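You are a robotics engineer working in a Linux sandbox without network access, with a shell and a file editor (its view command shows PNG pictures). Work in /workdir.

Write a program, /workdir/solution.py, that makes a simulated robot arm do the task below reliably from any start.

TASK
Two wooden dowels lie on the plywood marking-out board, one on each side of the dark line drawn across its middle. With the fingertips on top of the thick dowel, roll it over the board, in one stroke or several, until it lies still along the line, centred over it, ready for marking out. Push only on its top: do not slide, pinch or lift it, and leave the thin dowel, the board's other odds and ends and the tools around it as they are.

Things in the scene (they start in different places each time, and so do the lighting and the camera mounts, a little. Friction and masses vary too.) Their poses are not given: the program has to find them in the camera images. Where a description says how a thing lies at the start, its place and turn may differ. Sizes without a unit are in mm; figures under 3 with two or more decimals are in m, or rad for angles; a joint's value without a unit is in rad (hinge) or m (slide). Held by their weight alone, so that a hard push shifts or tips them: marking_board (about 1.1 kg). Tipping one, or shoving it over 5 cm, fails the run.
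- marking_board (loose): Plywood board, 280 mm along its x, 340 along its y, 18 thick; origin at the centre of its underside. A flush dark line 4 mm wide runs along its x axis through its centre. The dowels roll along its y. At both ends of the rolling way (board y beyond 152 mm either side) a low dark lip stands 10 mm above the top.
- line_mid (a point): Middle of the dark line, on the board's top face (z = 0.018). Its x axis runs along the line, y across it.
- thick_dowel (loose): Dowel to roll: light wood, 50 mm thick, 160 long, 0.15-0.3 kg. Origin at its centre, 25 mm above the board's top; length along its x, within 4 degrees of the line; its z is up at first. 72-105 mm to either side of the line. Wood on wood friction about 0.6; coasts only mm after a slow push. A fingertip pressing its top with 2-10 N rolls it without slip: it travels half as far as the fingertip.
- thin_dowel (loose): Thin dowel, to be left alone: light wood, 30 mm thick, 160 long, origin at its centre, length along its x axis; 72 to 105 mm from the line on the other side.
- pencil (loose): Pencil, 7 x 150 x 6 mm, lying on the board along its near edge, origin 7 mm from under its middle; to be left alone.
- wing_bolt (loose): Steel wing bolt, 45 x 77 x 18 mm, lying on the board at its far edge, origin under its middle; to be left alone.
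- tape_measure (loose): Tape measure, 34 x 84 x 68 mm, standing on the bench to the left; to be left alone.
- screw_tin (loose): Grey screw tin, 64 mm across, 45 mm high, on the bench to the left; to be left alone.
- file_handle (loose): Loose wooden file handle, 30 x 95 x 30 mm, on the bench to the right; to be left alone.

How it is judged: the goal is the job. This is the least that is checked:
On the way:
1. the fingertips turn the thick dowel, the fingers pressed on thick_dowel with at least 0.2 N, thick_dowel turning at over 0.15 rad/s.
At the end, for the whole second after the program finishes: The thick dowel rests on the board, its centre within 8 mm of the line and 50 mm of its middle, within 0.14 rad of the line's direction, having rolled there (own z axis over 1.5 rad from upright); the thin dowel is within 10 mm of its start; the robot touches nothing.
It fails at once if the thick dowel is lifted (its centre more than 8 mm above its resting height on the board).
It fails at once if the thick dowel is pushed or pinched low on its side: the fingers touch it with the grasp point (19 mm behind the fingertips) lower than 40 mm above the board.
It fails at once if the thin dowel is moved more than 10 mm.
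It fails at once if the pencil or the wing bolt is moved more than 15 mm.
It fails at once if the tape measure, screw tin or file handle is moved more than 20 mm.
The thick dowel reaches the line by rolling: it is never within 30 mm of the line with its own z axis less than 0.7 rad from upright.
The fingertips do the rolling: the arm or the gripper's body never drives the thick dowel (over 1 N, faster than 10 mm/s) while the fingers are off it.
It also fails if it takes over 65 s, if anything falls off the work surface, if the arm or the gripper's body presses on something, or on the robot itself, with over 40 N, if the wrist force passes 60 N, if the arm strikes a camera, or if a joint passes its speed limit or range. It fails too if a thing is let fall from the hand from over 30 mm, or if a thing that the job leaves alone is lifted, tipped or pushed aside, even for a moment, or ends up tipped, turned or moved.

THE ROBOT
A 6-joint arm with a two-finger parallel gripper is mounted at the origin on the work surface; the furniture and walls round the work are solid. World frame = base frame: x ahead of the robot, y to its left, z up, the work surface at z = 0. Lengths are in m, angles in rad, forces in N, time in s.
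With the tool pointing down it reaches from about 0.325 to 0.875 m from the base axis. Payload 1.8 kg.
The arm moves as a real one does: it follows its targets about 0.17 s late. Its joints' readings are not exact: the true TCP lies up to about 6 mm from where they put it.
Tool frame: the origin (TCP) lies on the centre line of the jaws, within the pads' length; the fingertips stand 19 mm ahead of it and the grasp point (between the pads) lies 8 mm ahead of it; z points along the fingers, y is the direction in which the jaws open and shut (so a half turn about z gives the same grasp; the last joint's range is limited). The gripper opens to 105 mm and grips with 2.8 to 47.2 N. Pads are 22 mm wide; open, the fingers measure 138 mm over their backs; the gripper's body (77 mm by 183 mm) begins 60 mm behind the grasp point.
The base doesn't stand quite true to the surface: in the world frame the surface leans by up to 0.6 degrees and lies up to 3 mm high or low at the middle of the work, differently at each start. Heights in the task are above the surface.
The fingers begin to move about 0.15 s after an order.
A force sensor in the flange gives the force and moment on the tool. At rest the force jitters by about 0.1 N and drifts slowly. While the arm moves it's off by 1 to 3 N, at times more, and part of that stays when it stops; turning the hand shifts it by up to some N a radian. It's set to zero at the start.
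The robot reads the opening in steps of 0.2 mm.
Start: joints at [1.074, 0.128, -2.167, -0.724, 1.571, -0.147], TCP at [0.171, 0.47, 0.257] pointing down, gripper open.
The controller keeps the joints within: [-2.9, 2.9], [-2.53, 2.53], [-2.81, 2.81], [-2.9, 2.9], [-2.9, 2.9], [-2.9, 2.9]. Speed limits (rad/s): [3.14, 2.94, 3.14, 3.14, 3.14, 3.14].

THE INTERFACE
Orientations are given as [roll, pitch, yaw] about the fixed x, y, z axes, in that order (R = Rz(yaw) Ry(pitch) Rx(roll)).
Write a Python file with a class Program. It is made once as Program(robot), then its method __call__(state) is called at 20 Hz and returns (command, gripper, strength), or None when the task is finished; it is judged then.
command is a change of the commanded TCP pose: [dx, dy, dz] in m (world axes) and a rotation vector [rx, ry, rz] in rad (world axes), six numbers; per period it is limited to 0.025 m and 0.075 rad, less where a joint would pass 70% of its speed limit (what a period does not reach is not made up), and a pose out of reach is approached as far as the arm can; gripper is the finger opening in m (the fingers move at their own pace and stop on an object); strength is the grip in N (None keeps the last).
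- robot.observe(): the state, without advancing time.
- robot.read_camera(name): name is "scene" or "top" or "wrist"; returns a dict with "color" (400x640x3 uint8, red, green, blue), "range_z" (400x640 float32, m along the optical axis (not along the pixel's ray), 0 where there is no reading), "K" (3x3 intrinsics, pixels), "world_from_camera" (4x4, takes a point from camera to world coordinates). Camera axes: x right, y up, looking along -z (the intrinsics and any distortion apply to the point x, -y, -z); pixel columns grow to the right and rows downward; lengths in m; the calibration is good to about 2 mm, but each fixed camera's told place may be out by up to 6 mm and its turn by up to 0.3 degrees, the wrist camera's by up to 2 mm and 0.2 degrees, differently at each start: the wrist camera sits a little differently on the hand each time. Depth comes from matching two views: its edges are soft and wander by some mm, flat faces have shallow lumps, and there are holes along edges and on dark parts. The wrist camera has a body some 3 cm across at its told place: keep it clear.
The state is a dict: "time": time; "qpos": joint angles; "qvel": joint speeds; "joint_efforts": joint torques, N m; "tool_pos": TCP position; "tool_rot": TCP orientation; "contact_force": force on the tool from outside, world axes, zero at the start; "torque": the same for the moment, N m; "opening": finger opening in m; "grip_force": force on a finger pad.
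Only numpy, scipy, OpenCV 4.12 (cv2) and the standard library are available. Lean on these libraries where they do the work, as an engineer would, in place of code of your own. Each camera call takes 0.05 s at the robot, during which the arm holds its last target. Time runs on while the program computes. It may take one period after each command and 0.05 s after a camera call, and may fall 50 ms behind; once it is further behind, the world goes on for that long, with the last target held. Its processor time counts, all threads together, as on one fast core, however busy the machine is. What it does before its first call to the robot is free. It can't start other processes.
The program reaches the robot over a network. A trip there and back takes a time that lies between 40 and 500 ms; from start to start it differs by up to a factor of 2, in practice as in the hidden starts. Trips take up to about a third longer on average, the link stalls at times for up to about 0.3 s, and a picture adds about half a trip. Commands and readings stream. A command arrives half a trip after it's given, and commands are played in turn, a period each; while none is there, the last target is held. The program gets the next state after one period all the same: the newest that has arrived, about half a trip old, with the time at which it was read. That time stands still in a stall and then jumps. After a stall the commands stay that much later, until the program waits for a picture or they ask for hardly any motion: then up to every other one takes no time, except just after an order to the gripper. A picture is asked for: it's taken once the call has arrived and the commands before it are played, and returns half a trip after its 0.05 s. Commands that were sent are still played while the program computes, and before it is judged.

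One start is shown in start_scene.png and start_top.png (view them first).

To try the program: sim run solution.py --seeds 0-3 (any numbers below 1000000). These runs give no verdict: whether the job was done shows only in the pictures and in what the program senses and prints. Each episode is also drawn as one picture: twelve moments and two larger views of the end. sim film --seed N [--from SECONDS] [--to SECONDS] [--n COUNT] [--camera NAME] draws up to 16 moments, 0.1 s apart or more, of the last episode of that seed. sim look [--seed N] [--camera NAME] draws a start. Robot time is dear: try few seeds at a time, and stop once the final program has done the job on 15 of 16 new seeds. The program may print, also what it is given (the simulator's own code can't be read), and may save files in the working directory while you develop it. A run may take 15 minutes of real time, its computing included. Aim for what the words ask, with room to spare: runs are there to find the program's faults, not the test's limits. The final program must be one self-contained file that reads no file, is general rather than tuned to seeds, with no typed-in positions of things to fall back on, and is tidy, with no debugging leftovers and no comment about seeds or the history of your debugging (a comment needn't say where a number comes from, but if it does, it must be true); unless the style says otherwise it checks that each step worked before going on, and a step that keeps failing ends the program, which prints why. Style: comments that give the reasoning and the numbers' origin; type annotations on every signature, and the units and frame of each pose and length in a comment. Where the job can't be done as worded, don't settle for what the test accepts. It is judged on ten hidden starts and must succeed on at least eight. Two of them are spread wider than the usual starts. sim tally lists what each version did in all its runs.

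View /workdir/start_scene.png

View /workdir/start_top.png

```bash
cd /workdir; ls -la; sim --help; sim run --help; sim look --help; sim film --help
```

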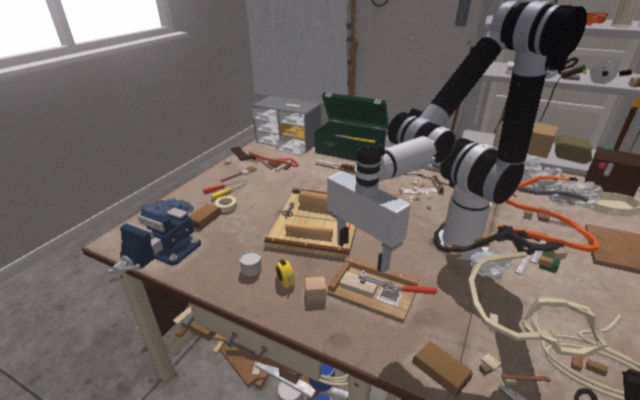

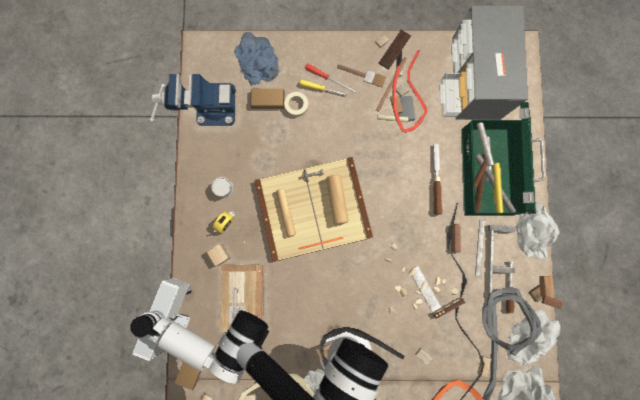

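```text
total 800
drwxr-xr-x  3 agent agent   4096 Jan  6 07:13 .
drwxr-xr-x 23 root  root    4096 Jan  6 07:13 ..
drwxr-xr-x  2 agent agent   4096 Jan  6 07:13 pics
-rw-r--r--  1 agent agent 409211 Jan  1  1970 start_scene.png
-rw-r--r--  1 agent agent 394210 Jan  1  1970 start_top.png
usage: sim [-h] {run,look,film,tally} ...

positional arguments:
  {run,look,film,tally}

options:
  -h, --help            show this help message and exit
usage: sim run [-h] [--seeds SEEDS] [--film] program

positional arguments:
  program

options:
  -h, --help     show this help message and exit
  --seeds SEEDS
  --film
usage: sim look [-h] [--seed SEED] [--camera CAMERA]

options:
  -h, --help       show this help message and exit
  --seed SEED
  --camera CAMERA
usage: sim film [-h] [--seed SEED] [--from START] [--to STOP] [--n N]
                [--camera CAMERA]

options:
  -h, --help       show this help message and exit
  --seed SEED
  --from START
  --to STOP
  --n N
  --camera CAMERA
```

```bash
cd /workdir; mkdir -p dev; cat > dev/grab.py <<'E'
import numpy as np, pickle, time
class Program:
    def __init__(s, robot):
        s.r=robot; s.n=0
    def __call__(s, st):
        print(st)
        d={}
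        for c in ("scene","top","wrist"):
            d[c]=s.r.read_camera(c)
            print(c,d[c]["K"],d[c]["world_from_camera"].round(4), list(d[c].keys()), s.r.observe()["time"])
        d['st']=st
        pickle.dump(d,open('/workdir/dev/g_%d.pkl'%int(abs(d['top']['world_from_camera'][0,3])*1e6),'wb'))
        return None
E
sim run dev/grab.py --seeds 0-1; ls dev pics; sim look --seed 0 --camera wrist
```

```text
seed 0: ran (1.77 s)
  peaks (forces smoothed over 0.04 s; joint_speed as a share of its limit): {'wrist_N': 0.01, 'joint_speed': 0.0}
  printed:
    {'time': 0.0, 'qpos': array([ 1.0742858 ,  0.12879693, -2.16786536, -0.72373621,  1.57080313,
           -0.14673892]), 'qvel': array([ 0.00187994, -0.00109441, -0.00468049, -0.00254123, -0.00313691,
           -0.00014687]), 'joint_efforts': array([ 1.80017278e-02, -2.53719397e+01,  1.92529119e+01, -3.33693420e+00,
           -1.56539622e-02,  1.97462169e-02]), 'tool_pos': array([0.1710972 , 0.46926364, 0.25659849]), 'tool_rot': array([-3.14127453e+00,  2.10587946e-03,  1.22102505e+00]), 'contact_force': array([0., 0., 0.]), 'torque': array([-6.93017145e-05, -9.75097264e-04,  5.89846476e-04]), 'grip_force': 0.0, 'opening': 0.105324}
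    scene [[382.41155742   0.         314.52987299]
     [  0.         382.41155742 201.65806591]
     [  0.           0.           1.        ]] [[-0.8932  0.2254 -0.3892 -0.0558]
     [-0.4491 -0.4923  0.7456  1.0761]
     [-0.0235  0.8407  0.541   0.7935]
     [ 0.      0.      0.      1.    ]] ['color', 'range_z', 'K', 'world_from_camera'] 0.1083
    top [[423.86283101   0.         318.75472971]
     [  0.         423.86283101 200.35078022]
     [  0.           0.           1.        ]] [[ 0.0026  0.9926 -0.1215  0.3445]
     [-1.      0.0022 -0.004   0.0831]
     [-0.0037  0.1215  0.9926  1.4162]
     [ 0.      0.      0.      1.    ]] ['color', 'range_z', 'K', 'world_from_camera'] 0.25
    wrist [[366.01577067   0.         325.86455901]
     [  0.         366.01577067 200.97080941]
     [  0.           0.           1.        ]] [[ 0.9394  0.3298  0.0933  0.1854]
     [-0.3428  0.9048  0.2527  0.5405]
     [-0.0011 -0.2694  0.963   0.3915]
     [ 0.      0.      0.      1.    ]] ['color', 'range_z', 'K', 'world_from_camera'] 0.4417
seed 1: ran (1.67 s)
  peaks (forces smoothed over 0.04 s; joint_speed as a share of its limit): {'wrist_N': 0.01, 'joint_speed': 0.0}
  printed:
    {'time': 0.0, 'qpos': array([ 1.07430858,  0.12880515, -2.16789664, -0.7237538 ,  1.5708106 ,
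           -0.14669102]), 'qvel': array([-0.00071123,  0.00074642, -0.00311828, -0.00041573,  0.00403737,
            0.00301567]), 'joint_efforts': array([ -0.09880343, -16.43325476,  12.81465284,  -3.33687556,
             0.03557333,   0.0459298 ]), 'tool_pos': array([0.17108067, 0.46925985, 0.25658413]), 'tool_rot': array([-3.14126403e+00,  2.12646682e-03,  1.22099993e+00]), 'contact_force': array([0., 0., 0.]), 'torque': array([0.01130193, 0.00753419, 0.00425869]), 'grip_force': 0.0, 'opening': 0.105324}
    scene [[382.41155742   0.         314.52987299]
     [  0.         382.41155742 201.65806591]
     [  0.           0.           1.        ]] [[-0.8749  0.2653 -0.4053 -0.0332]
     [-0.4844 -0.4734  0.7357  1.0993]
     [ 0.0033  0.84    0.5426  0.7915]
     [ 0.      0.      0.      1.    ]] ['color', 'range_z', 'K', 'world_from_camera'] 0.1
    top [[423.86283101   0.         318.75472971]
     [  0.         423.86283101 200.35078022]
     [  0.           0.           1.        ]] [[-0.0192  0.9958 -0.0898  0.3557]
     [-0.9998 -0.0187  0.0068  0.081 ]
     [ 0.0051  0.0899  0.9959  1.41  ]
     [ 0.      0.      0.      1.    ]] ['color', 'range_z', 'K', 'world_from_camera'] 0.2167
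    wrist [[366.01577067   0.         325.86455901]
     [  0.         366.01577067 200.97080941]
     [  0.           0.           1.        ]] [[ 0.9394  0.3298  0.0933  0.1854]
     [-0.3428  0.9048  0.2527  0.5405]
     [-0.0011 -0.2694  0.963   0.3915]
     [ 0.      0.      0.      1.    ]] ['color', 'range_z', 'K', 'world_from_camera'] 0.35
2 run
dev:
g_344498.pkl
g_355699.pkl
grab.py

pics:
picture: /workdir/pics/look_1.png
```

View /workdir/pics/look_1.png

```bash
cd /workdir; cat > dev/v.py <<'E'
import pickle,glob,numpy as np,cv2
def cloud(c):
    K=c['K'];z=c['range_z'];v,u=np.mgrid[:400,:640]
    p=np.stack([(u-K[0,2])/K[0,0]*z,-(v-K[1,2])/K[1,1]*z,-z],-1)
    T=c['world_from_camera'];return p@T[:3,:3].T+T[:3,3]
rows=[]
for f in sorted(glob.glob('dev/g_*.pkl')):
    d=pickle.load(open(f,'rb'));c=d['top'];P=cloud(c)
    h=cv2.applyColorMap(np.clip((P[...,2]+.01)/.09*255,0,255).astype('u1'),cv2.COLORMAP_JET);h[c['range_z']==0]=0
    s=np.s_[120:300,200:420]
    rows.append(np.hstack([cv2.resize(x[s],None,fx=3,fy=3,interpolation=cv2.INTER_NEAREST) for x in (c['color'][...,::-1],h)]))
cv2.imwrite('dev/v.png',np.vstack(rows))
E
python3 dev/v.py
```

View /workdir/dev/v.png

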